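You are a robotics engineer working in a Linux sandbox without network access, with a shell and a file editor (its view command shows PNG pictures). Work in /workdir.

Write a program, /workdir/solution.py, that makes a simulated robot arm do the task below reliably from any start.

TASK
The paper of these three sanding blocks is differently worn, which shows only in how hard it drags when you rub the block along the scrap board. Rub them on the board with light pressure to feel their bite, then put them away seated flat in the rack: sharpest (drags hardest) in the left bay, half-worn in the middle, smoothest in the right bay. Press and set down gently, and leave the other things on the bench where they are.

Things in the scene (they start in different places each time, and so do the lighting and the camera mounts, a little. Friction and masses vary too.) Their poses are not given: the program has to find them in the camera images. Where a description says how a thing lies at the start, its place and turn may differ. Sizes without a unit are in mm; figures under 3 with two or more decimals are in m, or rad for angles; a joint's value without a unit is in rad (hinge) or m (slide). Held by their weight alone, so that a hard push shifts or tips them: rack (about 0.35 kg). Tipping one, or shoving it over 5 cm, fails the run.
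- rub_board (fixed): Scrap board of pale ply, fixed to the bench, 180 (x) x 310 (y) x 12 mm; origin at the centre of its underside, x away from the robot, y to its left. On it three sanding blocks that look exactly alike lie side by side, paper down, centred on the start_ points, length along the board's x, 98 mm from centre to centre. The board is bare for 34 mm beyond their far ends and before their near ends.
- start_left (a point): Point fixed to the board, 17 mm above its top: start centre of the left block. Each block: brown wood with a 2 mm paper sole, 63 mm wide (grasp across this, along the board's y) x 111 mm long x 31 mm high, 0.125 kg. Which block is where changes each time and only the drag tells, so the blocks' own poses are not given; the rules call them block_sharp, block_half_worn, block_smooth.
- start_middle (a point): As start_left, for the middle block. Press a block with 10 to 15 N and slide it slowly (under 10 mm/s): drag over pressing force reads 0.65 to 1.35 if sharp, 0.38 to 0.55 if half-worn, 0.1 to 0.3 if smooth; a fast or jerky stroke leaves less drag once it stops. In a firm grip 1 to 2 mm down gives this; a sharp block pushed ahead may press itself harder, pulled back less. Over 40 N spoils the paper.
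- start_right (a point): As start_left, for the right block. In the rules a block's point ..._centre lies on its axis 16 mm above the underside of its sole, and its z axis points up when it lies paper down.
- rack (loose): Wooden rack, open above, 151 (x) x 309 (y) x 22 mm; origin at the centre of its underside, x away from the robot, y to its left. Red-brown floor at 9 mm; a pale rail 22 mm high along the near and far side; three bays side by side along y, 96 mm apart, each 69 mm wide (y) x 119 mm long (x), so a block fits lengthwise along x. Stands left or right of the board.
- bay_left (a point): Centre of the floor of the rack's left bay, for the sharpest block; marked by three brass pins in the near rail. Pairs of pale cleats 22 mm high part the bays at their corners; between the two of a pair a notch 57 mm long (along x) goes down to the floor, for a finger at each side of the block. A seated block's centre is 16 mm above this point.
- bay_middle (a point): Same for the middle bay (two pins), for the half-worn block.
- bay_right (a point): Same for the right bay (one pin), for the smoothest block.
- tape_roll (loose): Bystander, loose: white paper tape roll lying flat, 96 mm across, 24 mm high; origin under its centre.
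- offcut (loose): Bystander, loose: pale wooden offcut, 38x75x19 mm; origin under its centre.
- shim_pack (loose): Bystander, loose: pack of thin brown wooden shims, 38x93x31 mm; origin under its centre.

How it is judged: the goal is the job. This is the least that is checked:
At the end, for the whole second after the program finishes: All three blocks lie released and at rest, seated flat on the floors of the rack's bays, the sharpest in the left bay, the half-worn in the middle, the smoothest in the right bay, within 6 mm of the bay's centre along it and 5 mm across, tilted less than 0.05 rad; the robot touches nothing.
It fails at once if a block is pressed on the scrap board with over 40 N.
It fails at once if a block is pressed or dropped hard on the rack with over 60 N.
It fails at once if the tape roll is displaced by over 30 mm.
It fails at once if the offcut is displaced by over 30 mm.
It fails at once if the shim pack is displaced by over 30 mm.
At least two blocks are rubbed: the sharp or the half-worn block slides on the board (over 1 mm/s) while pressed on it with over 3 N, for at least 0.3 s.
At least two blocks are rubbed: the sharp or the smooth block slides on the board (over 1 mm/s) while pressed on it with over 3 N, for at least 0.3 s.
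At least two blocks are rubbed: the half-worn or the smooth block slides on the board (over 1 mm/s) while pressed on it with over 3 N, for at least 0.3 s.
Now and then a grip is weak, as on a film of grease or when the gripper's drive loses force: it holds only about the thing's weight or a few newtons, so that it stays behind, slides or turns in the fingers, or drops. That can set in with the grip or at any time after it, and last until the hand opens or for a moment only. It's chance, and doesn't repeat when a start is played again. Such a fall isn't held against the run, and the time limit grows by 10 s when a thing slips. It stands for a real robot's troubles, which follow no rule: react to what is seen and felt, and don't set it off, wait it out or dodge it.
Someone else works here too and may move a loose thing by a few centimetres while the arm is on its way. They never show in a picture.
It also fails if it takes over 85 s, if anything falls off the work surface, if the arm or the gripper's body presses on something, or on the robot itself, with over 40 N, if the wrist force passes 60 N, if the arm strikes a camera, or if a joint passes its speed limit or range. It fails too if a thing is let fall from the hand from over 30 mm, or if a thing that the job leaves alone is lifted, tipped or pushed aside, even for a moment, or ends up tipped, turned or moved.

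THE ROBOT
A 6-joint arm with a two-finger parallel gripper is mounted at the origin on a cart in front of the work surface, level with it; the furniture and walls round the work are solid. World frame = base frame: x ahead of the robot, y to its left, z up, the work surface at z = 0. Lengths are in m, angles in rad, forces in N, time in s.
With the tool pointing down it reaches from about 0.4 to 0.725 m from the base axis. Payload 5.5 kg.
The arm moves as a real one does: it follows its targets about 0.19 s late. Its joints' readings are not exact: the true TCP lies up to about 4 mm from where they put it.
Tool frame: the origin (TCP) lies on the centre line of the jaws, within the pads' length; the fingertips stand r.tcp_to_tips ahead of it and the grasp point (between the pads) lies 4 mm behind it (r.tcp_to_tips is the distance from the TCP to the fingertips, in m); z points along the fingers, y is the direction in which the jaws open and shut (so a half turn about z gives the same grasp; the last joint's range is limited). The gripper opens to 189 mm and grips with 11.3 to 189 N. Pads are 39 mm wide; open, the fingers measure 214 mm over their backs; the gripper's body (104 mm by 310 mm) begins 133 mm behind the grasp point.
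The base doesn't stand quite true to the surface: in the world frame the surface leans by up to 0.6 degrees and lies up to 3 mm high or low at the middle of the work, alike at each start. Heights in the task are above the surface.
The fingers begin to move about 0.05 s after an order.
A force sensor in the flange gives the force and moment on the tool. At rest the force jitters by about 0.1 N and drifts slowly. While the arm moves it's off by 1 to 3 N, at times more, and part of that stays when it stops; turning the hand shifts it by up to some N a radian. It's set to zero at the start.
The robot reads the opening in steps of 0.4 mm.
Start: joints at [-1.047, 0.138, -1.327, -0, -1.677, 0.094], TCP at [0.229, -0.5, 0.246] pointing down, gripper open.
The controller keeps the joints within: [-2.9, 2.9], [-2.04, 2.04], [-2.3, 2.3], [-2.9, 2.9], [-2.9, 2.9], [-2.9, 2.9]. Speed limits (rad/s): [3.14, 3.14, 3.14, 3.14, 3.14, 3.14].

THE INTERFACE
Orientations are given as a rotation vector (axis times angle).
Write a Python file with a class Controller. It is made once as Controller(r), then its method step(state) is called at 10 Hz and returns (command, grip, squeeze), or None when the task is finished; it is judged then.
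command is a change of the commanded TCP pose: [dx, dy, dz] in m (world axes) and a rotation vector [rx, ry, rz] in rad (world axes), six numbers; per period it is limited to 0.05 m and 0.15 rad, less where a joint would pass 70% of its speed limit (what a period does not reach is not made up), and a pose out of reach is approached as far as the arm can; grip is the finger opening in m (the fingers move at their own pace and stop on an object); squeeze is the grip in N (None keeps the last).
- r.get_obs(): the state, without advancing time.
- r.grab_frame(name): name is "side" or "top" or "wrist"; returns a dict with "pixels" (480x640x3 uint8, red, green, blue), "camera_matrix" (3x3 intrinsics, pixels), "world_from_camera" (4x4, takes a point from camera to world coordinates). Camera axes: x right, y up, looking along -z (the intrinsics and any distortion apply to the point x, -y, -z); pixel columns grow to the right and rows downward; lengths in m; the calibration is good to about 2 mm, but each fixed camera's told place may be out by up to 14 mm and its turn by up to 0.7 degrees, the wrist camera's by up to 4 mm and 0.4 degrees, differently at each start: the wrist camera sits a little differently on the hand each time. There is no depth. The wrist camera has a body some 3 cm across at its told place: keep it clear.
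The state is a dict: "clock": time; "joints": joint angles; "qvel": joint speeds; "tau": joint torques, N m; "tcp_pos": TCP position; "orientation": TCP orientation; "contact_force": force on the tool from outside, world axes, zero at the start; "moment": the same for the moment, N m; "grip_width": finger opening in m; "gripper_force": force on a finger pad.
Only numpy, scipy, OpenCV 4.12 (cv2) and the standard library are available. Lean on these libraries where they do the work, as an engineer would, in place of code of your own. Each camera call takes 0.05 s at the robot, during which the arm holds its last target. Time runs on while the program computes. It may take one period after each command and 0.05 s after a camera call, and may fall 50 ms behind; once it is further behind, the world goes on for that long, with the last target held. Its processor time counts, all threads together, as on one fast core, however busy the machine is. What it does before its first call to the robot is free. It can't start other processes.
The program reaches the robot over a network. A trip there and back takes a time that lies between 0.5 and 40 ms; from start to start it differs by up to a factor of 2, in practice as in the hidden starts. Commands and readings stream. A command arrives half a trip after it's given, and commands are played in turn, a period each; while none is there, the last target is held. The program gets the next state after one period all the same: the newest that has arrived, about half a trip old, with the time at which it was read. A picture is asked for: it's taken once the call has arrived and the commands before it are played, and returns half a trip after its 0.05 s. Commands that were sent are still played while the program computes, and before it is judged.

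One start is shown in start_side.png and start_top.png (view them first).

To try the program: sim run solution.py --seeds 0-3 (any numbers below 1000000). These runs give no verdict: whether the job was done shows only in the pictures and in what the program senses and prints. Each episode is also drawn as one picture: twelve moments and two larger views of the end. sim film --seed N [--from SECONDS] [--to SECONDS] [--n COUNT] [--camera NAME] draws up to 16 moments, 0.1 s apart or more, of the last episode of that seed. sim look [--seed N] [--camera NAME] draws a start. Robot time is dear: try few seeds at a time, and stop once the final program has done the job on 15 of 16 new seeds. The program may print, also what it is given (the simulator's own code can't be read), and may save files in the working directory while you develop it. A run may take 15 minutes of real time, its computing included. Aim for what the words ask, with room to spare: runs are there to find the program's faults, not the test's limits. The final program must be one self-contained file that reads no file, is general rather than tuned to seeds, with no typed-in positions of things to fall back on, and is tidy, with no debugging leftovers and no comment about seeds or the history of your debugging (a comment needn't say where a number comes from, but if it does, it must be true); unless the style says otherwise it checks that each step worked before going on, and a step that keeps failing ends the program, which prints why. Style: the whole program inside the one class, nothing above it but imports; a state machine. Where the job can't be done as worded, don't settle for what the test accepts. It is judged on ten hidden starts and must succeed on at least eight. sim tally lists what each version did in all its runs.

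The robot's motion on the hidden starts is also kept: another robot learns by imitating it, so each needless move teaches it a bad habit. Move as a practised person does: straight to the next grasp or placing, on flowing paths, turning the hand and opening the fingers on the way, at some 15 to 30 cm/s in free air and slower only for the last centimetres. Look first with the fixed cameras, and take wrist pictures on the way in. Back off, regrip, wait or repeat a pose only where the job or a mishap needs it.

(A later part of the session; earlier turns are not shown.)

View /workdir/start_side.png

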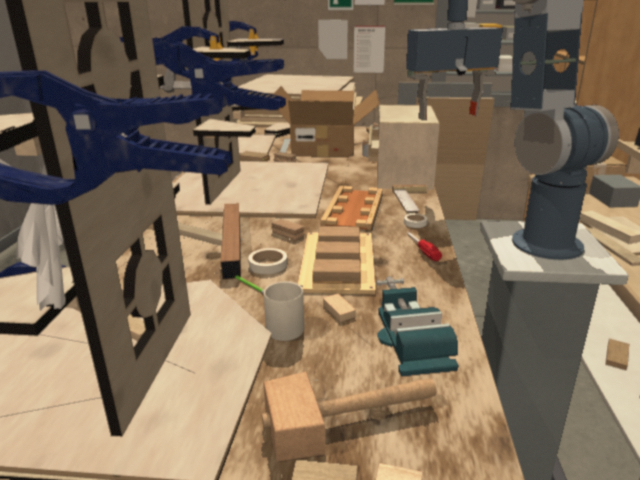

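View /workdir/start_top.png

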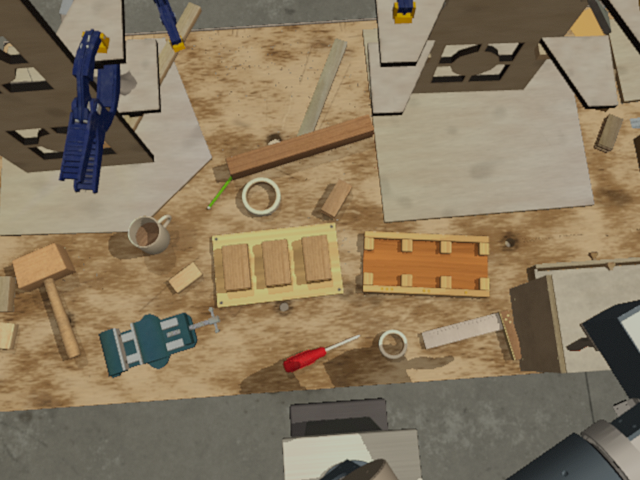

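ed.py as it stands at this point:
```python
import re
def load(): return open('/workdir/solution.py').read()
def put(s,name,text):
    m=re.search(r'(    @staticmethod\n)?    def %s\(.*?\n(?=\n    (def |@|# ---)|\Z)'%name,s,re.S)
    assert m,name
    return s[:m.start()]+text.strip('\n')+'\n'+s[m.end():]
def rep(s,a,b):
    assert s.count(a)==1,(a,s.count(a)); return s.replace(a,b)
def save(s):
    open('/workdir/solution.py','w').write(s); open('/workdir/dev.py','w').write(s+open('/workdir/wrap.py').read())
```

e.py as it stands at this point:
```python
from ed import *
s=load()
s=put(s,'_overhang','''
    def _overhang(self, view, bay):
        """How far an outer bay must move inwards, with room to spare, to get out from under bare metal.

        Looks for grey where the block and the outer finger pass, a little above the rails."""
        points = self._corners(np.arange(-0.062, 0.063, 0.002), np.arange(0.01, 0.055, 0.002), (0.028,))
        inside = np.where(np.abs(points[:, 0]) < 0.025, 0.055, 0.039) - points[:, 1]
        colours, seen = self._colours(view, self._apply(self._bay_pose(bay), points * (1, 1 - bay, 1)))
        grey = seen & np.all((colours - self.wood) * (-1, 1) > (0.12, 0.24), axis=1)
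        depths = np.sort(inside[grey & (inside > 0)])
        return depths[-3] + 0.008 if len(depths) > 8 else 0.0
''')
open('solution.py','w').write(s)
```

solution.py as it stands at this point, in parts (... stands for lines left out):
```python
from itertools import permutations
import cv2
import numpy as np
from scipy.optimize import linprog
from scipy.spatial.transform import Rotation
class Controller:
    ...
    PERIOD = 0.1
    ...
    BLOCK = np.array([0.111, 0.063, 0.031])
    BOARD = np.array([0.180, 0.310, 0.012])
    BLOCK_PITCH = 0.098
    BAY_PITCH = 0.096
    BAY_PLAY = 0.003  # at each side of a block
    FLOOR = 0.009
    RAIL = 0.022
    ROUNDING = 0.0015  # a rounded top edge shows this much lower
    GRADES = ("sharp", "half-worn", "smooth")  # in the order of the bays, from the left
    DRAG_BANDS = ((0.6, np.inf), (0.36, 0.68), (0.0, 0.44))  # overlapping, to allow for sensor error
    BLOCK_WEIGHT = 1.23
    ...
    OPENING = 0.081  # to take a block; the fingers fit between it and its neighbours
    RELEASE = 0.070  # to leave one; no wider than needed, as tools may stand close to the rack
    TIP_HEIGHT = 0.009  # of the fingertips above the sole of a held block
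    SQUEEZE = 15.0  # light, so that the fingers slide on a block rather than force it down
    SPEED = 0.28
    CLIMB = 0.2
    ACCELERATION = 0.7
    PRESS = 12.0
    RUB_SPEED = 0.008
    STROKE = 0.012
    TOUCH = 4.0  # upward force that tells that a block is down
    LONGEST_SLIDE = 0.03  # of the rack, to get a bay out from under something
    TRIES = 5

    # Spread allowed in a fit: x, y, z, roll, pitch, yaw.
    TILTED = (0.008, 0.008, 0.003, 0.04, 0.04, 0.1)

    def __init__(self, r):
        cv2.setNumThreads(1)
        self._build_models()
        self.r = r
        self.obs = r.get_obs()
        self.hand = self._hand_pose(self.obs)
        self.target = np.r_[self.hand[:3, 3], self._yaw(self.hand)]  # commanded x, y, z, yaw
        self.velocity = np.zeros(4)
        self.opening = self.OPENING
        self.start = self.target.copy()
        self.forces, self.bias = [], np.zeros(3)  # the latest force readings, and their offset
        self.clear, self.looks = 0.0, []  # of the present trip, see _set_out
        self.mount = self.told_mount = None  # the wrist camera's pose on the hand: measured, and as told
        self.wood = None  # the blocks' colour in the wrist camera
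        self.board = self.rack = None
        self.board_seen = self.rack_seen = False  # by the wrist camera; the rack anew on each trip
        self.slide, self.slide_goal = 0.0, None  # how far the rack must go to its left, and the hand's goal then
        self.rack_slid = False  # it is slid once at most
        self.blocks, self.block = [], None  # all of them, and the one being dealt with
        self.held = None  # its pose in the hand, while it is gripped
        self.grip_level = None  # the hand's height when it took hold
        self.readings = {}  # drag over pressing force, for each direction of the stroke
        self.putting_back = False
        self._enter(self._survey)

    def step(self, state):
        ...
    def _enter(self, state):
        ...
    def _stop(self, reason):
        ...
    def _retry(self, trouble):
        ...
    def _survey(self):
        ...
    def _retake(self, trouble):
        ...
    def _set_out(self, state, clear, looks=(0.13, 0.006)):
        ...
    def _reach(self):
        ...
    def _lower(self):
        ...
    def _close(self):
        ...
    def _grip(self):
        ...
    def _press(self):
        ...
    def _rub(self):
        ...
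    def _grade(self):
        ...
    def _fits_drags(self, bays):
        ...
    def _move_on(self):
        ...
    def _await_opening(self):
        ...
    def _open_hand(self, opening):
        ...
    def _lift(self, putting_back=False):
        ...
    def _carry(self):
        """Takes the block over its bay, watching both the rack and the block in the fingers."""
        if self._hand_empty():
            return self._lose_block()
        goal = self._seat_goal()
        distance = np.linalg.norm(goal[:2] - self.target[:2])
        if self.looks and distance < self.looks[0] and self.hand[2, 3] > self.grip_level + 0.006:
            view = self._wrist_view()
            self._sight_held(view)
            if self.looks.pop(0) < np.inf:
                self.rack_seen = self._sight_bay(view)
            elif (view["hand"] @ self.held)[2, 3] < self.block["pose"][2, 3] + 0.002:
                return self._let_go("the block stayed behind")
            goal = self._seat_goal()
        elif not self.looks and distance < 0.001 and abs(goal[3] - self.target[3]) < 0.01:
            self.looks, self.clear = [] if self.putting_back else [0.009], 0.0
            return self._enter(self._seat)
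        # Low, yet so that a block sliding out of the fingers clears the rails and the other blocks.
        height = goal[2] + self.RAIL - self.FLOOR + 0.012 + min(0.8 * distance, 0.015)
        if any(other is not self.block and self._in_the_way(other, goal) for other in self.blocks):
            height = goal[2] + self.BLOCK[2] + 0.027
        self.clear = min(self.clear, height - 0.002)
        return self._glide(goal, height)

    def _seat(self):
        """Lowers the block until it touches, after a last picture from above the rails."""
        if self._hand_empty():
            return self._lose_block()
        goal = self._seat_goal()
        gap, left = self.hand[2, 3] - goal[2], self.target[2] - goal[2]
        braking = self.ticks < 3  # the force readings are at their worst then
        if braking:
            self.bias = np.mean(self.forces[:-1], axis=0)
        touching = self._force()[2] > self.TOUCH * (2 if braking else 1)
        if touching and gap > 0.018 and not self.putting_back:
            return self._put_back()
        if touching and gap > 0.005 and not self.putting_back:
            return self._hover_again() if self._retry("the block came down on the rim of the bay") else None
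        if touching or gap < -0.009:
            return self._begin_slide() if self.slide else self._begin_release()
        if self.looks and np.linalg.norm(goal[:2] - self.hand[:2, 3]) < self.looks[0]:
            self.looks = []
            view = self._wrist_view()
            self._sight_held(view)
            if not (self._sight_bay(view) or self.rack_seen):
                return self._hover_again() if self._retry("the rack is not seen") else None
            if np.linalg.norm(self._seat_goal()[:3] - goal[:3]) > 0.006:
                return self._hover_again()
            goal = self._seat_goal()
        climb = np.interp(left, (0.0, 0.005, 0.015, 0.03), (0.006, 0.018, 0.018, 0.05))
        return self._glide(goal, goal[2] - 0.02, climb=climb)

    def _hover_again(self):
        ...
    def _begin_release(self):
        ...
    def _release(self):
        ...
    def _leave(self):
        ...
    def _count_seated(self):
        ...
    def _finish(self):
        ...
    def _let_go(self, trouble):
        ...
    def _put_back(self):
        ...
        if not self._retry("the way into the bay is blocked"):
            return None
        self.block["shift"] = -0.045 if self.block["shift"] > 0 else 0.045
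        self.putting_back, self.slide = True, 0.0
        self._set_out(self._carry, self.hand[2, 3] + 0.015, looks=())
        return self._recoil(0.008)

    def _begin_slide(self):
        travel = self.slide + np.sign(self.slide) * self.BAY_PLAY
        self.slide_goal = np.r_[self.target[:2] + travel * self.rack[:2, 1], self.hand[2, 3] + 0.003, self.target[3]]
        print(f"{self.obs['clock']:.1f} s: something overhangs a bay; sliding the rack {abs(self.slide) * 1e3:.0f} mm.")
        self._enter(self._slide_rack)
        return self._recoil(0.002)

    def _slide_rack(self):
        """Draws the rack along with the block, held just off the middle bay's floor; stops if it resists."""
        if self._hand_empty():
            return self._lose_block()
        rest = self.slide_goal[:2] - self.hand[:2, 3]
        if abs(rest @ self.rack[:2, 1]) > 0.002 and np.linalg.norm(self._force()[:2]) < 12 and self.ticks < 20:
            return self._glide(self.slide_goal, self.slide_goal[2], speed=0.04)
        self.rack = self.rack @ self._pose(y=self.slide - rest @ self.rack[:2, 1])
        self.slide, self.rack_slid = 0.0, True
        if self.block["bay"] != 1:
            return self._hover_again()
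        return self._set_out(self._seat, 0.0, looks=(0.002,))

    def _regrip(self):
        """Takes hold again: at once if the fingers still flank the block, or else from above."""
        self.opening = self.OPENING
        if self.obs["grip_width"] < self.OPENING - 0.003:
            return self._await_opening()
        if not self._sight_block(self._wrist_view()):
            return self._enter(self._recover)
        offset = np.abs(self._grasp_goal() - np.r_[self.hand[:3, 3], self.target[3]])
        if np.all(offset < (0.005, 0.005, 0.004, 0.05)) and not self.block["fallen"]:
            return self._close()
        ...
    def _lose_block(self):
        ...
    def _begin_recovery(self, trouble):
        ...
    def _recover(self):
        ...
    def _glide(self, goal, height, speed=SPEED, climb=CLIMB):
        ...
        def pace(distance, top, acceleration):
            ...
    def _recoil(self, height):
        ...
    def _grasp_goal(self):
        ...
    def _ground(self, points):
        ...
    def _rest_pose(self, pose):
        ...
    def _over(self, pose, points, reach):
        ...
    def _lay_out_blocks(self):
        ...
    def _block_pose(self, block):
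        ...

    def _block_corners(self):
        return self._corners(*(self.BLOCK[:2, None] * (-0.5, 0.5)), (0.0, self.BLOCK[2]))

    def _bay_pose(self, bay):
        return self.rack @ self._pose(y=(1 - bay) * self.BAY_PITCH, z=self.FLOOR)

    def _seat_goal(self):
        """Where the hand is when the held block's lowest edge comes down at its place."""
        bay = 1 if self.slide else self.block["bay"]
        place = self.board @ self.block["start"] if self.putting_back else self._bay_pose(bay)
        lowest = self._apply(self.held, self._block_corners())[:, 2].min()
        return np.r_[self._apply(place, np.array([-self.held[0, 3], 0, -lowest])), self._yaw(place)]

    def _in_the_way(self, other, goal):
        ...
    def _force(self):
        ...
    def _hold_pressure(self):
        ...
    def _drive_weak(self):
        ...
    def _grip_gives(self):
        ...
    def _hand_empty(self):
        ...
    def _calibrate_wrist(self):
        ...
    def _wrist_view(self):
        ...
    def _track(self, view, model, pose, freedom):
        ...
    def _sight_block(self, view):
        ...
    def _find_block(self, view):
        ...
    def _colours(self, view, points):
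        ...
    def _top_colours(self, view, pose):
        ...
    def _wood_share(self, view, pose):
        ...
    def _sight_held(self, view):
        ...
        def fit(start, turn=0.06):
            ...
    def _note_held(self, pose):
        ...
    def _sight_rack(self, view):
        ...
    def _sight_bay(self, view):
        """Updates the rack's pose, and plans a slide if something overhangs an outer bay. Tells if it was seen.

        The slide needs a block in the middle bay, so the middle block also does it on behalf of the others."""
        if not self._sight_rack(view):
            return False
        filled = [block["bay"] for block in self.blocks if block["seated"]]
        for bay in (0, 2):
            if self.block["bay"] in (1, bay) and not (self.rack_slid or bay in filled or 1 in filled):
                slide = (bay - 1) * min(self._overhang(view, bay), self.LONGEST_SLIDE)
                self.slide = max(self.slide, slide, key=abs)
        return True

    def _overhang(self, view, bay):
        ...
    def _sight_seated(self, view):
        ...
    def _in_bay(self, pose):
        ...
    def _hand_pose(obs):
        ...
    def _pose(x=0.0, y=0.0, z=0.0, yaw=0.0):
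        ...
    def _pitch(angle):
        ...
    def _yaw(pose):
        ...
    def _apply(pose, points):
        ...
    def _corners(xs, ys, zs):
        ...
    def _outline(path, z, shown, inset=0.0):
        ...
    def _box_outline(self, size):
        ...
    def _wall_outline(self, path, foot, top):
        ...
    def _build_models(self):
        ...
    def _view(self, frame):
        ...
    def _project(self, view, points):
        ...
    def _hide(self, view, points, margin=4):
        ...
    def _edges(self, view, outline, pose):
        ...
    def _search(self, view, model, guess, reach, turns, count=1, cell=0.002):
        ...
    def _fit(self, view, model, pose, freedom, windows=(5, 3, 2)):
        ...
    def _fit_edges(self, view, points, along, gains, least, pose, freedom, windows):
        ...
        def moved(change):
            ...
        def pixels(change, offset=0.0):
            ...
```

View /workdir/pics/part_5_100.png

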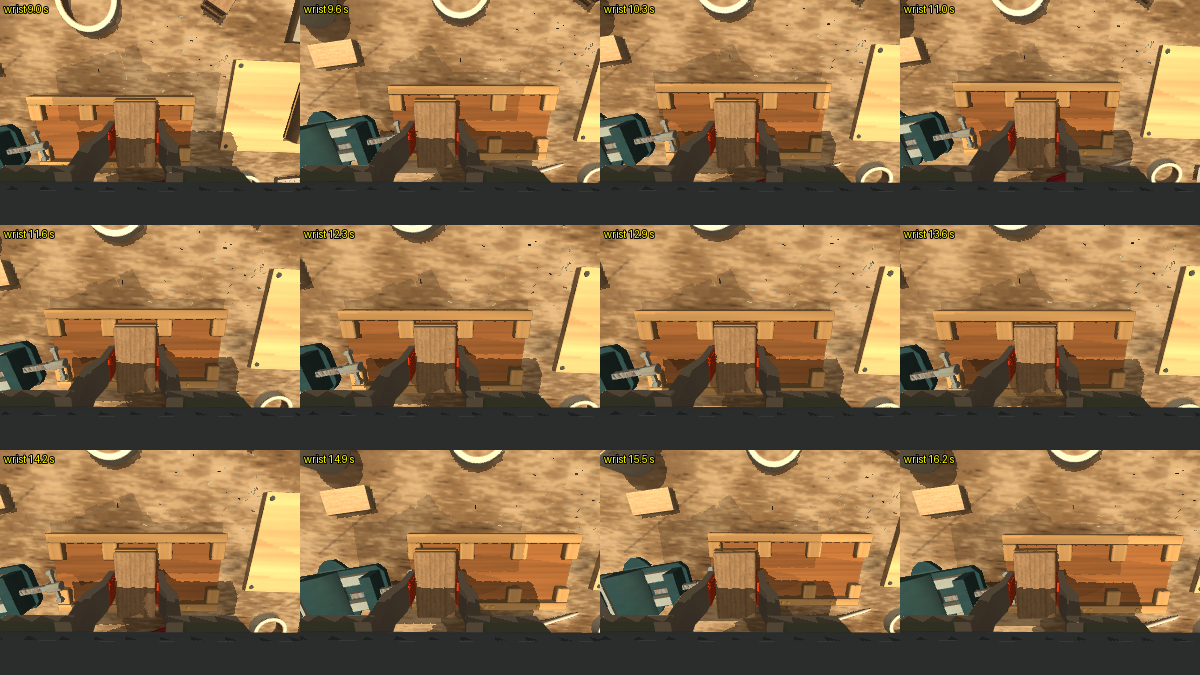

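```bash
cd /workdir && cat > e.py <<'EOF'
from ed import *
s=load()
s=rep(s,'''        if touching or gap < -0.009:
            return self._begin_slide() if self.slide else self._begin_release()
''','''        if self.slide and (touching or left < 0.003):
            return self._begin_slide(self.hand[2, 3] + 0.003 if touching else self.target[2])
        if touching or gap < -0.009:
            return self._begin_release()
''')
s=rep(s,'''        climb = np.interp(left, (0.0, 0.005, 0.015, 0.03), (0.006, 0.018, 0.018, 0.05))
''','''        wary = 0.04 if self._goal_bay() in self.overhung else 0.015  # below this height it may meet something
        climb = np.interp(left, (0.0, 0.005, wary, wary + 0.015), (0.006, 0.018, 0.018, 0.05))
''')
s=rep(s,'''        if any(other is not self.block and self._in_the_way(other, goal) for other in self.blocks):
''','''        others = [block for block in self.blocks if block is not self.block]
        if self._goal_bay() in self.overhung or any(self._in_the_way(other, goal) for other in others):
''')
s=rep(s,'''        bay = 1 if self.slide else self.block["bay"]
        place = self.board @ self.block["start"] if self.putting_back else self._bay_pose(bay)
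''','''        place = self.board @ self.block["start"] if self.putting_back else self._bay_pose(self._goal_bay())
''')
s=rep(s,"    def _seat_goal(self):",'''    def _goal_bay(self):
        """The held block's own bay, or the middle one while the rack is still to be slid."""
        return 1 if self.slide else self.block["bay"]

    def _seat_goal(self):''')
s=put(s,'_begin_slide','''
    def _begin_slide(self, height):
        print(f"{self.obs['clock']:.1f} s: a bay is overhung; sliding the rack {abs(self.slide) * 1000:.0f} mm.")
        travel = self.slide + np.sign(self.slide) * self.BAY_PLAY
        self.slide_goal = np.r_[self.target[:2] + travel * self.rack[:2, 1], height, self.target[3]]
        self._enter(self._slide_rack)
        return [0, 0, (height - self.target[2]) / self.PERIOD, 0]
''')
s=put(s,'_slide_rack','''
    def _slide_rack(self):
        """Draws the rack along with the block, held just off the middle bay's floor; stops if it resists.

        The next picture shows whether that was enough."""
        if self._hand_empty():
            return self._lose_block()
        force, rest = self._force(), (self.slide_goal[:2] - self.hand[:2, 3]) @ self.rack[:2, 1]
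        if abs(rest) > 0.003 and np.linalg.norm(force[:2]) < 12 and self.ticks < 25:
            if force[2] > self.TOUCH:
                self.slide_goal[2] = max(self.slide_goal[2], self.hand[2, 3] + 0.002)
            return self._glide(self.slide_goal, self.slide_goal[2], speed=0.04 * (force[2] < self.TOUCH))
        self.rack = self.rack @ self._pose(y=self.slide - rest)
        self.slide, self.slide_allowance = 0.0, self.slide_allowance - max(abs(self.slide - rest), 0.01)
        if self.block["bay"] == 1:
            return self._set_out(self._seat, 0.0, looks=(0.002,))
        return self._hover_again(looks=(0.2,))
''')
s=put(s,'_hover_again','''
    def _hover_again(self, looks=()):
        self._set_out(self._carry, self._seat_goal()[2] + 0.021, looks)
        return self._recoil(0.005)
''')
s=rep(s,"    LONGEST_SLIDE = 0.03  # of the rack, to get a bay out from under something\n","    LONGEST_SLIDE = 0.03  # of the rack in all, to get a bay out from under something\n")
s=rep(s,"        self.rack_slid = False  # it is slid once at most\n","        self.slide_allowance = self.LONGEST_SLIDE\n        self.overhung = set()  # the bays that something was seen to overhang\n")
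s=rep(s,'''            if self.block["bay"] in (1, bay) and not (self.rack_slid or bay in filled or 1 in filled):
                slide = (bay - 1) * min(self._overhang(view, bay), self.LONGEST_SLIDE)
                self.slide = max(self.slide, slide, key=abs)
''','''            overhang = 0.0 if bay in filled else self._overhang(view, bay)
            if overhang:
                self.overhung.add(bay)
            if self.block["bay"] in (1, bay) and 1 not in filled and self.slide_allowance > 0.008:
                self.slide = max(self.slide, (bay - 1) * min(overhang, self.slide_allowance), key=abs)
''')
open('solution.py','w').write(s)
EOF
python e.py; awk 'length>120{print FILENAME": "FNR" "length}' solution.py; cat solution.py wrap2.py > dev.py; sim run dev.py --seeds 100,20,16 | grep -v drawn
```

```text
seed 100: ran (43.35 s, 0.11 s of it while the program computed)
  peaks (forces smoothed over 0.04 s; joint_speed as a share of its limit): {'wrist_N': 21.58, 'joint_speed': 0.18}
  printed:
    7.4 s: drag 0.88.
    12.4 s: a bay is overhung; sliding the rack 30 mm.
    18.5 s: the sharp block is in its bay.
    25.4 s: drag 0.47.
    30.0 s: the half-worn block is in its bay.
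    36.9 s: drag 0.36.
    41.5 s: the smooth block is in its bay.
    All three blocks are in their bays.
    log 31037 9s:460,178 10s:461,172 11s:460,172 14s:463,141 15s:462,141 27s:462,146 28s:463,141 38s:463,145 39s:463,140
seed 20: ran (41.49 s, 0.11 s of it while the program computed)
  peaks (forces smoothed over 0.04 s; joint_speed as a share of its limit): {'wrist_N': 19.97, 'joint_speed': 0.19}; upsets: ['rack was moved 26 mm at 2.7 s']
  printed:
    7.3 s: drag 0.79.
    11.2 s: a bay is overhung; sliding the rack 23 mm.
    17.1 s: the sharp block is in its bay.
    23.8 s: drag 0.49.
    28.3 s: the half-worn block is in its bay.
    35.1 s: drag 0.34.
    39.7 s: the smooth block is in its bay.
    All three blocks are in their bays.
    log 13074 9s:446,154 10s:446,154 12s:448,130 13s:448,131 25s:448,130 26s:448,130 37s:448,129 37s:448,129
seed 16: ran (41.76 s, 0.12 s of it while the program computed)
  peaks (forces smoothed over 0.04 s; joint_speed as a share of its limit): {'wrist_N': 20.66, 'joint_speed': 0.18}; upsets: ['rack was moved 20 mm at 3.5 s']
  printed:
    7.4 s: drag 0.83.
    11.3 s: a bay is overhung; sliding the rack 15 mm.
    16.9 s: the sharp block is in its bay.
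    23.8 s: drag 0.32.
    28.2 s: the smooth block is in its bay.
    34.8 s: drag 0.45.
    40.0 s: the half-worn block is in its bay.
    All three blocks are in their bays.
    log 27201 9s:483,162 10s:483,162 12s:484,146 13s:484,147 25s:484,144 26s:484,145 37s:484,145 37s:484,146
3 run
```

```bash
cd /workdir && sed -i 's/if np.linalg.norm(self._seat_goal()\[:3\] - goal\[:3\]) > 0.006:/if np.linalg.norm(self._seat_goal()[:3] - goal[:3]) > 0.01:/' solution.py && sed -n 1,100p solution.py && sed -n 262,440p solution.py
```

```text
from itertools import permutations

import cv2
import numpy as np
from scipy.optimize import linprog
from scipy.spatial.transform import Rotation


class Controller:
    """Rubs three sanding blocks on the scrap board and racks them by how hard they drag.

    A state machine: survey, then for each block reach, lower, grip, press, rub, carry, seat,
    release and leave. A grip that gives way is renewed (regrip), a block that gets away is
    looked for (recover), and a rack that stands under a tool is drawn clear of it (slide_rack).
    Poses are 4x4 matrices with z up; a block's origin is the centre of its sole.
    """

    PERIOD = 0.1

    # The things, in m.
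    BLOCK = np.array([0.111, 0.063, 0.031])
    BOARD = np.array([0.180, 0.310, 0.012])
    BLOCK_PITCH = 0.098
    BAY_PITCH = 0.096
    BAY_PLAY = 0.003  # at each side of a block
    FLOOR = 0.009
    RAIL = 0.022
    ROUNDING = 0.0015  # a rounded top edge shows this much lower
    GRADES = ("sharp", "half-worn", "smooth")  # in the order of the bays, from the left
    DRAG_BANDS = ((0.6, np.inf), (0.36, 0.68), (0.0, 0.44))  # overlapping, to allow for sensor error
    BLOCK_WEIGHT = 1.23

    # Handling, in m, s and N.
    OPENING = 0.081  # to take a block; the fingers fit between it and its neighbours
    RELEASE = 0.070  # to leave one; no wider than needed, as tools may stand close to the rack
    TIP_HEIGHT = 0.009  # of the fingertips above the sole of a held block
    SQUEEZE = 15.0  # light, so that the fingers slide on a block rather than force it down
    SPEED = 0.28
    CLIMB = 0.2
    ACCELERATION = 0.7
    PRESS = 12.0
    RUB_SPEED = 0.008
    STROKE = 0.012
    TOUCH = 4.0  # upward force that tells that a block is down
    LONGEST_SLIDE = 0.03  # of the rack in all, to get a bay out from under something
    TRIES = 5

    # Spread allowed in a fit: x, y, z, roll, pitch, yaw.
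    TILTED = (0.008, 0.008, 0.003, 0.04, 0.04, 0.1)

    def __init__(self, r):
        cv2.setNumThreads(1)
        self._build_models()
        self.r = r
        self.obs = r.get_obs()
        self.hand = self._hand_pose(self.obs)
        self.target = np.r_[self.hand[:3, 3], self._yaw(self.hand)]  # commanded x, y, z, yaw
        self.velocity = np.zeros(4)
        self.opening = self.OPENING
        self.start = self.target.copy()
        self.forces, self.bias = [], np.zeros(3)  # the latest force readings, and their offset
        self.clear, self.looks = 0.0, []  # of the present trip, see _set_out
        self.mount = self.told_mount = None  # the wrist camera's pose on the hand: measured, and as told
        self.wood = None  # the blocks' colour in the wrist camera
        self.board = self.rack = None
        self.board_seen = self.rack_seen = False  # by the wrist camera; the rack anew on each trip
        self.slide, self.slide_goal = 0.0, None  # how far the rack must go to its left, and the hand's goal then
        self.slide_allowance = self.LONGEST_SLIDE
        self.overhung = set()  # the bays that something was seen to overhang
        self.blocks, self.block = [], None  # all of them, and the one being dealt with
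        self.held = None  # its pose in the hand, while it is gripped
        self.grip_level = None  # the hand's height when it took hold
        self.readings = {}  # drag over pressing force, for each direction of the stroke
        self.putting_back = False
        self._enter(self._survey)

    def step(self, state):
        self.obs, self.hand = state, self._hand_pose(state)
        self.forces = self.forces[-3:] + [np.array(state["contact_force"])]
        while self.state is not None:
            velocity = self.state()  # None: the state has handed over to another
            if velocity is not None:
                self.ticks += 1
                self.velocity = np.array(velocity, float)
                move = self.velocity * self.PERIOD
                self.target += move
                return [*move[:3], 0.0, 0.0, move[3]], self.opening, self.SQUEEZE
        return None

    def _enter(self, state):
        self.state, self.ticks = state, 0

    def _stop(self, reason):
        print(reason)
        self.state = None

    def _retry(self, trouble):
        """Counts a mishap with the present block; ends the program if it keeps coming back."""
        count = self.block["mishaps"][trouble] = self.block["mishaps"].get(trouble, 0) + 1
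        if count >= self.TRIES:
        return np.zeros(4) if self.ticks < 15 else self._stop("Giving up: the fingers do not open.")

    def _open_hand(self, opening):
        """Opens the fingers round a block that rests on something, and notes where it is left."""
        if self.held is not None:
            self.block["pose"] = self.hand @ self.held
        self.opening, self.held = opening, None
        self.clear = self.block["pose"][2, 3] + self.BLOCK[2] + self.r.tcp_to_tips + 0.008

    def _lift(self, putting_back=False):
        self.rack_seen, self.putting_back, self.slide = False, putting_back, 0.0
        self._set_out(self._carry, self.target[2] + 0.022, looks=() if putting_back else (np.inf, 0.08))

    def _carry(self):
        """Takes the block over its bay, watching both the rack and the block in the fingers."""
        if self._hand_empty():
            return self._lose_block()
        goal = self._seat_goal()
        distance = np.linalg.norm(goal[:2] - self.target[:2])
        if self.looks and distance < self.looks[0] and self.hand[2, 3] > self.grip_level + 0.006:
            view = self._wrist_view()
            self._sight_held(view)
            if self.looks.pop(0) < np.inf:
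                self.rack_seen = self._sight_bay(view)
            elif (view["hand"] @ self.held)[2, 3] < self.block["pose"][2, 3] + 0.002:
                return self._let_go("the block stayed behind")
            goal = self._seat_goal()
        elif not self.looks and distance < 0.001 and abs(goal[3] - self.target[3]) < 0.01:
            self.looks, self.clear = [] if self.putting_back else [0.009], 0.0
            return self._enter(self._seat)
        # Low, yet so that a block sliding out of the fingers clears the rails and the other blocks.
        height = goal[2] + self.RAIL - self.FLOOR + 0.012 + min(0.8 * distance, 0.015)
        others = [block for block in self.blocks if block is not self.block]
        if self._goal_bay() in self.overhung or any(self._in_the_way(other, goal) for other in others):
            height = goal[2] + self.BLOCK[2] + 0.027
        self.clear = min(self.clear, height - 0.002)
        return self._glide(goal, height)

    def _seat(self):
        """Lowers the block until it touches, after a last picture from above the rails."""
        if self._hand_empty():
            return self._lose_block()
        goal = self._seat_goal()
        gap, left = self.hand[2, 3] - goal[2], self.target[2] - goal[2]
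        braking = self.ticks < 3  # the force readings are at their worst then
        if braking:
            self.bias = np.mean(self.forces[:-1], axis=0)
        touching = self._force()[2] > self.TOUCH * (2 if braking else 1)
        if touching and gap > 0.018 and not self.putting_back:
            return self._put_back()
        if touching and gap > 0.005 and not self.putting_back:
            return self._hover_again() if self._retry("the block came down on the rim of the bay") else None
        if self.slide and (touching or left < 0.003):
            return self._begin_slide(self.hand[2, 3] + 0.003 if touching else self.target[2])
        if touching or gap < -0.009:
            return self._begin_release()
        if self.looks and np.linalg.norm(goal[:2] - self.hand[:2, 3]) < self.looks[0]:
            self.looks = []
            view = self._wrist_view()
            self._sight_held(view)
            if not (self._sight_bay(view) or self.rack_seen):
                return self._hover_again() if self._retry("the rack is not seen") else None
            if np.linalg.norm(self._seat_goal()[:3] - goal[:3]) > 0.01:
                return self._hover_again()
            goal = self._seat_goal()
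        wary = 0.04 if self._goal_bay() in self.overhung else 0.015  # below this height it may meet something
        climb = np.interp(left, (0.0, 0.005, wary, wary + 0.015), (0.006, 0.018, 0.018, 0.05))
        return self._glide(goal, goal[2] - 0.02, climb=climb)

    def _hover_again(self, looks=()):
        self._set_out(self._carry, self._seat_goal()[2] + 0.021, looks)
        return self._recoil(0.005)

    def _begin_release(self):
        self._open_hand(self.RELEASE)
        self._enter(self._release)
        return self._recoil(0.0)

    def _release(self):
        """Waits for the fingers to come off the block."""
        if self.obs["grip_width"] < self.BLOCK[1] + 0.003 and self.ticks < 5:
            return np.zeros(4)
        self.velocity[:] = 0
        if not self.putting_back:
            return self._enter(self._leave)
        self.block["pose"], self.block["fallen"] = self.board @ self.block["start"], False
        return self._enter(self._regrip)

    def _leave(self):
        """Rises out of the rack and checks in a picture that the block is seated."""
        if self.target[2] < self.clear:
            return self._glide(self.target, self.clear + 0.025)
        if self._sight_seated(self._wrist_view()):
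            return self._count_seated()
        return self._begin_recovery("the block is not seated")

    def _count_seated(self):
        self.block["seated"] = True
        print(f"{self.obs['clock']:.1f} s: the {self.GRADES[self.block['bay']]} block is in its bay.")
        self._enter(self._move_on)

    def _finish(self):
        if self.ticks > 3 and not self.velocity.any():
            return self._stop("All three blocks are in their bays.")
        return self._glide(self.target, self.clear + 0.025)

    # ------------------------------------------------------------------- mishaps

    def _let_go(self, trouble):
        """Opens the hand where it is, to take the block afresh."""
        self._open_hand(self.OPENING)
        if not self._retry(trouble):
            return None
        self._enter(self._regrip)
        return self._recoil(0.005) if self.hand[2, 3] - self.target[2] > 0.003 else None

    def _put_back(self):
        """Something unseen is over the bay: the block goes back on the board, to be taken by one end."""
        if not self._retry("the way into the bay is blocked"):
            return None
        self.block["shift"] = -0.045 if self.block["shift"] > 0 else 0.045
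        self.putting_back, self.slide = True, 0.0
        self._set_out(self._carry, self.hand[2, 3] + 0.015, looks=())
        return self._recoil(0.008)

    def _begin_slide(self, height):
        print(f"{self.obs['clock']:.1f} s: a bay is overhung; sliding the rack {abs(self.slide) * 1000:.0f} mm.")
        travel = self.slide + np.sign(self.slide) * self.BAY_PLAY
        self.slide_goal = np.r_[self.target[:2] + travel * self.rack[:2, 1], height, self.target[3]]
        self._enter(self._slide_rack)
        return [0, 0, (height - self.target[2]) / self.PERIOD, 0]

    def _slide_rack(self):
        """Draws the rack along with the block, held just off the middle bay's floor; stops if it resists.

        The next picture shows whether that was enough."""
        if self._hand_empty():
            return self._lose_block()
        force, rest = self._force(), (self.slide_goal[:2] - self.hand[:2, 3]) @ self.rack[:2, 1]
        if abs(rest) > 0.003 and np.linalg.norm(force[:2]) < 12 and self.ticks < 25:
            if force[2] > self.TOUCH:
                self.slide_goal[2] = max(self.slide_goal[2], self.hand[2, 3] + 0.002)
            return self._glide(self.slide_goal, self.slide_goal[2], speed=0.04 * (force[2] < self.TOUCH))
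        self.rack = self.rack @ self._pose(y=self.slide - rest)
        self.slide, self.slide_allowance = 0.0, self.slide_allowance - max(abs(self.slide - rest), 0.01)
        if self.block["bay"] == 1:
            return self._set_out(self._seat, 0.0, looks=(0.002,))
        return self._hover_again(looks=(0.2,))

    def _regrip(self):
        """Takes hold again: at once if the fingers still flank the block, or else from above."""
        self.opening = self.OPENING
        if self.obs["grip_width"] < self.OPENING - 0.003:
            return self._await_opening()
        if not self._sight_block(self._wrist_view()):
            return self._enter(self._recover)
        offset = np.abs(self._grasp_goal() - np.r_[self.hand[:3, 3], self.target[3]])
        if np.all(offset < (0.005, 0.005, 0.004, 0.05)) and not self.block["fallen"]:
            return self._close()
        return self._set_out(self._reach, self.clear, looks=(0.006,))

    def _lose_block(self):
        self.block["pose"], self.held = self.hand @ self.held, None
        self.opening = self.OPENING
        self._begin_recovery("the block fell from the fingers")
        return self._recoil(0.02) if self.state else None

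    def _begin_recovery(self, trouble):
        if self._retry(trouble):
            self._enter(self._recover)

    def _recover(self):
        """Rises, with the fingers wide open and out of the picture, to see where the block has got to."""
        self.clear = 0.07
        goal = np.r_[self.block["pose"][:2, 3], 0.12, self.target[3]]
        if self.hand[2, 3] > self.clear:
            self.opening = 0.18
        if np.linalg.norm(goal[:3] - self.hand[:3, 3]) > 0.005 or self.obs["grip_width"] < 0.175:
            return self._glide(goal, goal[2]) if self.ticks < 40 else self._stop("Giving up: the arm is stuck.")
```

```bash
cd /workdir && sim run solution.py --seeds 200-203 | grep -v drawn; sim run solution.py --seeds 204-207 | grep -v drawn
```

```text
seed 200: ran (36.58 s, 0.08 s of it while the program computed)
  peaks (forces smoothed over 0.04 s; joint_speed as a share of its limit): {'wrist_N': 20.25, 'joint_speed': 0.2}
  printed:
    7.9 s: drag 0.88.
    11.7 s: the sharp block is in its bay.
    17.9 s: drag 0.53.
    22.5 s: the half-worn block is in its bay.
    29.4 s: drag 0.33.
    34.8 s: the smooth block is in its bay.
    All three blocks are in their bays.
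seed 201: ran (39.48 s, 0.08 s of it while the program computed)
  peaks (forces smoothed over 0.04 s; joint_speed as a share of its limit): {'wrist_N': 20.76, 'joint_speed': 0.2}
  printed:
    7.9 s: drag 0.54.
    12.3 s: the half-worn block is in its bay.
    18.8 s: drag 0.78.
    23.0 s: the sharp block is in its bay.
    27.5 s: the grip gave way; trying again.
    31.9 s: drag 0.33.
    37.7 s: the smooth block is in its bay.
    All three blocks are in their bays.
seed 202: ran (40.07 s, 0.1 s of it while the program computed)
  peaks (forces smoothed over 0.04 s; joint_speed as a share of its limit): {'wrist_N': 24.57, 'joint_speed': 0.27}
  printed:
    7.9 s: drag 0.32.
    12.8 s: the smooth block is in its bay.
    19.9 s: drag 0.56.
    24.7 s: the half-worn block is in its bay.
    29.0 s: the grip gave way; trying again.
    33.4 s: drag 0.89.
    38.3 s: the sharp block is in its bay.
    All three blocks are in their bays.
seed 203: ran (41.03 s, 0.12 s of it while the program computed)
  peaks (forces smoothed over 0.04 s; joint_speed as a share of its limit): {'wrist_N': 30.65, 'joint_speed': 0.19}; upsets: ['rack was moved 23 mm at 10.8 s']
  printed:
    5.3 s: the grip gave way; trying again.
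    9.7 s: drag 0.53.
    14.1 s: the half-worn block is in its bay.
    17.6 s: the fingers did not get a firm hold; trying again.
    22.0 s: drag 0.34.
    27.3 s: the smooth block is in its bay.
    34.5 s: drag 0.89.
    39.2 s: the sharp block is in its bay.
    All three blocks are in their bays.
4 run
seed 204: ran (37.16 s, 0.11 s of it while the program computed)
  peaks (forces smoothed over 0.04 s; joint_speed as a share of its limit): {'wrist_N': 20.63, 'joint_speed': 0.24}
  printed:
    8.2 s: drag 0.89.
    11.8 s: the sharp block is in its bay.
    18.1 s: drag 0.31.
    22.9 s: the smooth block is in its bay.
    30.1 s: drag 0.54.
    35.4 s: the half-worn block is in its bay.
    All three blocks are in their bays.
seed 205: ran (36.68 s, 0.17 s of it while the program computed)
  peaks (forces smoothed over 0.04 s; joint_speed as a share of its limit): {'wrist_N': 32.22, 'joint_speed': 0.2}; upsets: ['rack was moved 21 mm at 2.3 s']
  printed:
    7.7 s: drag 0.53.
    11.9 s: the half-worn block is in its bay.
    18.6 s: drag 0.85.
    22.8 s: the sharp block is in its bay.
    29.4 s: drag 0.32.
    34.9 s: the smooth block is in its bay.
    All three blocks are in their bays.
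seed 206: ran (38.74 s, 0.11 s of it while the program computed)
  peaks (forces smoothed over 0.04 s; joint_speed as a share of its limit): {'wrist_N': 20.49, 'joint_speed': 0.2}; upsets: ['rack was moved 22 mm at 9.2 s']
  printed:
    8.0 s: drag 0.83.
    12.9 s: the sharp block is in its bay.
    19.2 s: drag 0.51.
    24.2 s: the half-worn block is in its bay.
    31.2 s: drag 0.30.
    36.9 s: the smooth block is in its bay.
    All three blocks are in their bays.
seed 207: ran (37.26 s, 0.12 s of it while the program computed)
  peaks (forces smoothed over 0.04 s; joint_speed as a share of its limit): {'wrist_N': 22.06, 'joint_speed': 0.2}; upsets: ['rack was moved 16 mm at 2.0 s']
  printed:
    7.7 s: drag 0.34.
    12.5 s: the smooth block is in its bay.
    19.4 s: drag 0.53.
    24.0 s: the half-worn block is in its bay.
    30.9 s: drag 0.92.
    35.4 s: the sharp block is in its bay.
    All three blocks are in their bays.
4 run
```

```bash
cd /workdir && sim run solution.py --seeds 208-211 | grep -v drawn; sim run solution.py --seeds 212-215 | grep -v drawn
```

```text
seed 208: ran (42.82 s, 0.13 s of it while the program computed)
  peaks (forces smoothed over 0.04 s; joint_speed as a share of its limit): {'wrist_N': 20.42, 'joint_speed': 0.18}
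  printed:
    7.5 s: drag 0.37.
    10.5 s: the fingers did not get a firm hold; trying again.
    11.3 s: the grip gave way; trying again.
    13.1 s: the grip gave way; trying again.
    17.5 s: drag 0.75.
    22.3 s: the sharp block is in its bay.
    29.5 s: drag 0.51.
    34.4 s: the half-worn block is in its bay.
    41.0 s: the smooth block is in its bay.
    All three blocks are in their bays.
seed 209: ran (37.66 s, 0.08 s of it while the program computed)
  peaks (forces smoothed over 0.04 s; joint_speed as a share of its limit): {'wrist_N': 21.01, 'joint_speed': 0.18}
  printed:
    7.3 s: drag 0.31.
    11.5 s: the smooth block is in its bay.
    17.9 s: drag 0.74.
    23.0 s: the sharp block is in its bay.
    30.3 s: drag 0.48.
    35.8 s: the half-worn block is in its bay.
    All three blocks are in their bays.
seed 210: ran (38.35 s, 0.07 s of it while the program computed)
  peaks (forces smoothed over 0.04 s; joint_speed as a share of its limit): {'wrist_N': 19.67, 'joint_speed': 0.19}; upsets: ['rack was moved 23 mm at 8.4 s']
  printed:
    7.3 s: drag 0.49.
    11.9 s: the half-worn block is in its bay.
    18.7 s: drag 0.72.
    24.2 s: the sharp block is in its bay.
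    31.6 s: drag 0.31.
    36.5 s: the smooth block is in its bay.
    All three blocks are in their bays.
seed 211: ran (38.13 s, 0.16 s of it while the program computed)
  peaks (forces smoothed over 0.04 s; joint_speed as a share of its limit): {'wrist_N': 28.78, 'joint_speed': 0.19}; upsets: ['rack was moved 22 mm at 9.1 s']
  printed:
    8.1 s: drag 0.32.
    13.0 s: the smooth block is in its bay.
    19.9 s: drag 0.83.
    24.2 s: the sharp block is in its bay.
    30.8 s: drag 0.55.
    36.3 s: the half-worn block is in its bay.
    All three blocks are in their bays.
4 run
seed 212: ran (39.01 s, 0.1 s of it while the program computed)
  peaks (forces smoothed over 0.04 s; joint_speed as a share of its limit): {'wrist_N': 23.35, 'joint_speed': 0.18}
  printed:
    7.4 s: drag 0.48.
    11.8 s: the half-worn block is in its bay.
    18.3 s: drag 0.32.
    22.8 s: the smooth block is in its bay.
    27.1 s: the grip gave way; trying again.
    31.5 s: drag 0.86.
    37.2 s: the sharp block is in its bay.
    All three blocks are in their bays.
seed 213: ran (43.44 s, 0.11 s of it while the program computed)
  peaks (forces smoothed over 0.04 s; joint_speed as a share of its limit): {'wrist_N': 30.28, 'joint_speed': 0.19}
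  printed:
    6.3 s: the grip gave way; trying again.
    10.3 s: drag 0.37.
    13.3 s: the fingers did not get a firm hold; trying again.
    17.6 s: drag 0.91.
    22.5 s: the sharp block is in its bay.
    29.8 s: drag 0.52.
    35.0 s: the half-worn block is in its bay.
    41.6 s: the smooth block is in its bay.
    All three blocks are in their bays.
seed 214: ran (37.85 s, 0.08 s of it while the program computed)
  peaks (forces smoothed over 0.04 s; joint_speed as a share of its limit): {'wrist_N': 24.43, 'joint_speed': 0.2}; upsets: ['rack was moved 24 mm at 2.1 s']
  printed:
    7.9 s: drag 0.91.
    11.9 s: the sharp block is in its bay.
    18.1 s: drag 0.35.
    23.5 s: the smooth block is in its bay.
    30.7 s: drag 0.58.
    36.0 s: the half-worn block is in its bay.
    All three blocks are in their bays.
seed 215: ran (37.75 s, 0.14 s of it while the program computed)
  peaks (forces smoothed over 0.04 s; joint_speed as a share of its limit): {'wrist_N': 23.86, 'joint_speed': 0.19}; upsets: ['rack was moved 25 mm at 2.9 s']
  printed:
    7.5 s: drag 0.76.
    11.9 s: the sharp block is in its bay.
    18.8 s: drag 0.50.
    24.6 s: the half-worn block is in its bay.
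    31.6 s: drag 0.30.
    36.0 s: the smooth block is in its bay.
    All three blocks are in their bays.
4 run
```

```bash
cd /workdir && python - <<'EOF'
import cv2,glob,numpy as np,os
I=[]
for s in range(200,216):
    p=max(glob.glob(f'pics/film_*_{s}.png'),key=os.path.getmtime); im=cv2.imread(p)[675+90:675+350,:600].copy()
    cv2.putText(im,str(s),(5,20),0,.7,(255,255,255),2); I.append(im)
I+= [I[0]*0]*2
cv2.imwrite('m.png',np.vstack([np.hstack(I[i:i+3]) for i in range(0,18,3)]))
EOF
sim tally | tail -6; grep -nE "seed|dbg|note\(|open\(|pickle" solution.py; wc -l solution.py
```

View /workdir/m.png

```text
version 15, dev.py: 2 runs, on seeds 20,27; peak wrist force 21 N, highest fall 1 mm, largest shift of a thing to be left alone 0 mm
version 16, dev.py: 5 runs, on seeds 20,27,100-101,103; peak wrist force 30 N, highest fall 4 mm, largest shift of a thing to be left alone 0 mm
version 17, solution.py: 4 runs, on seeds 100-103; peak wrist force 30 N, highest fall 3 mm, largest shift of a thing to be left alone 0 mm
version 18, dev.py: 3 runs, on seeds 20,27,100; peak wrist force 62 N, highest fall 0 mm, largest shift of a thing to be left alone 0 mm
version 19, dev.py: 3 runs, on seeds 16,20,100; peak wrist force 22 N, highest fall 0 mm, largest shift of a thing to be left alone 0 mm
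version 20, solution.py as it stands: 16 runs, on seeds 200-215; peak wrist force 32 N, highest fall 0 mm, largest shift of a thing to be left alone 0 mm
919 solution.py
```

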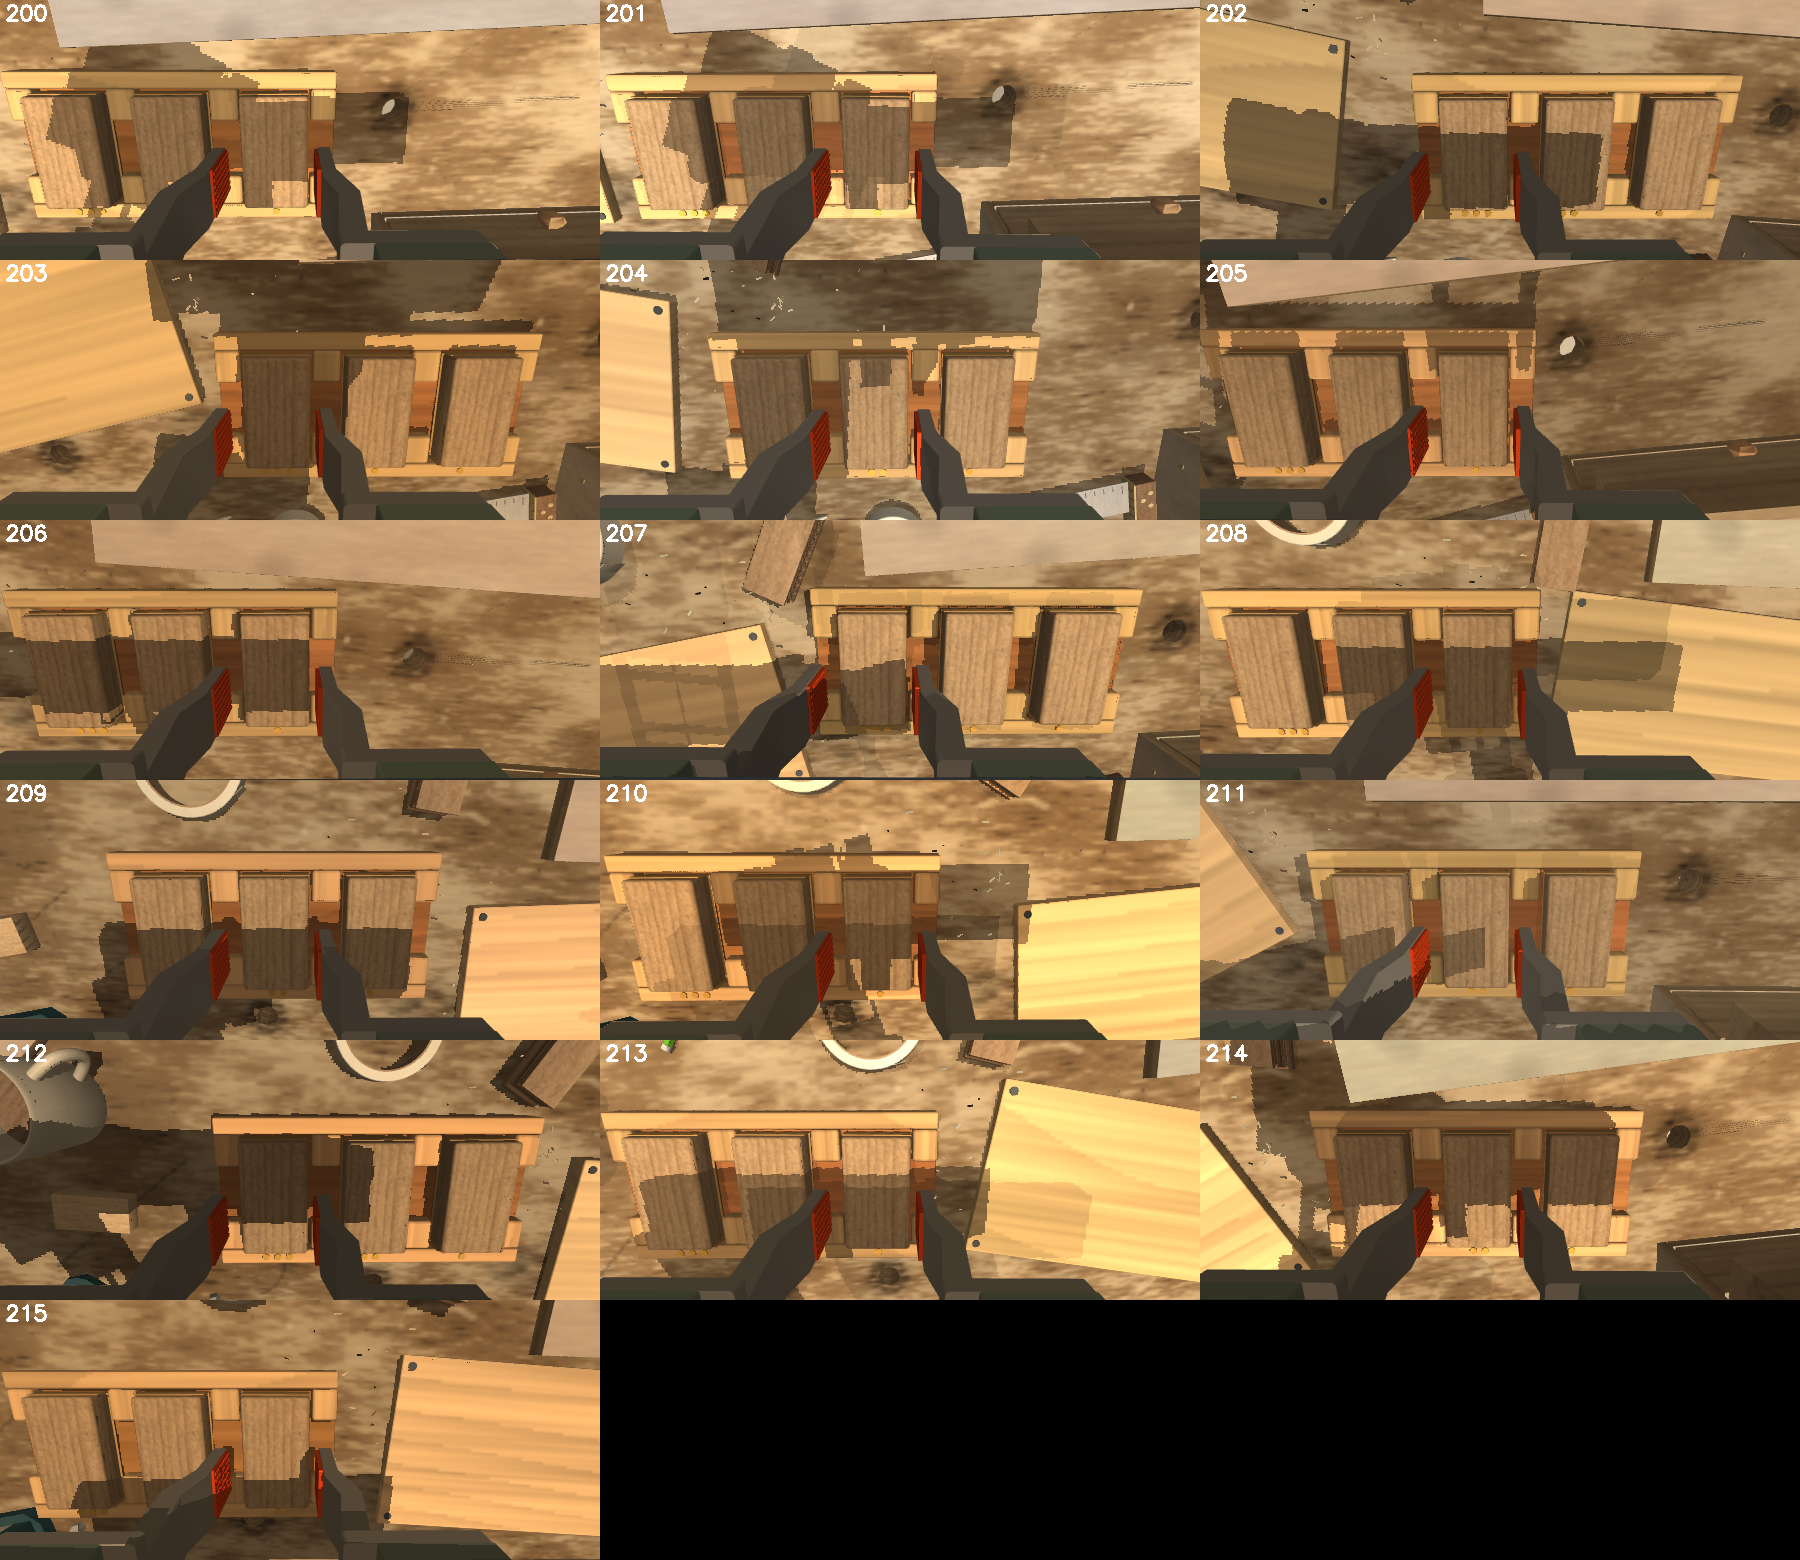

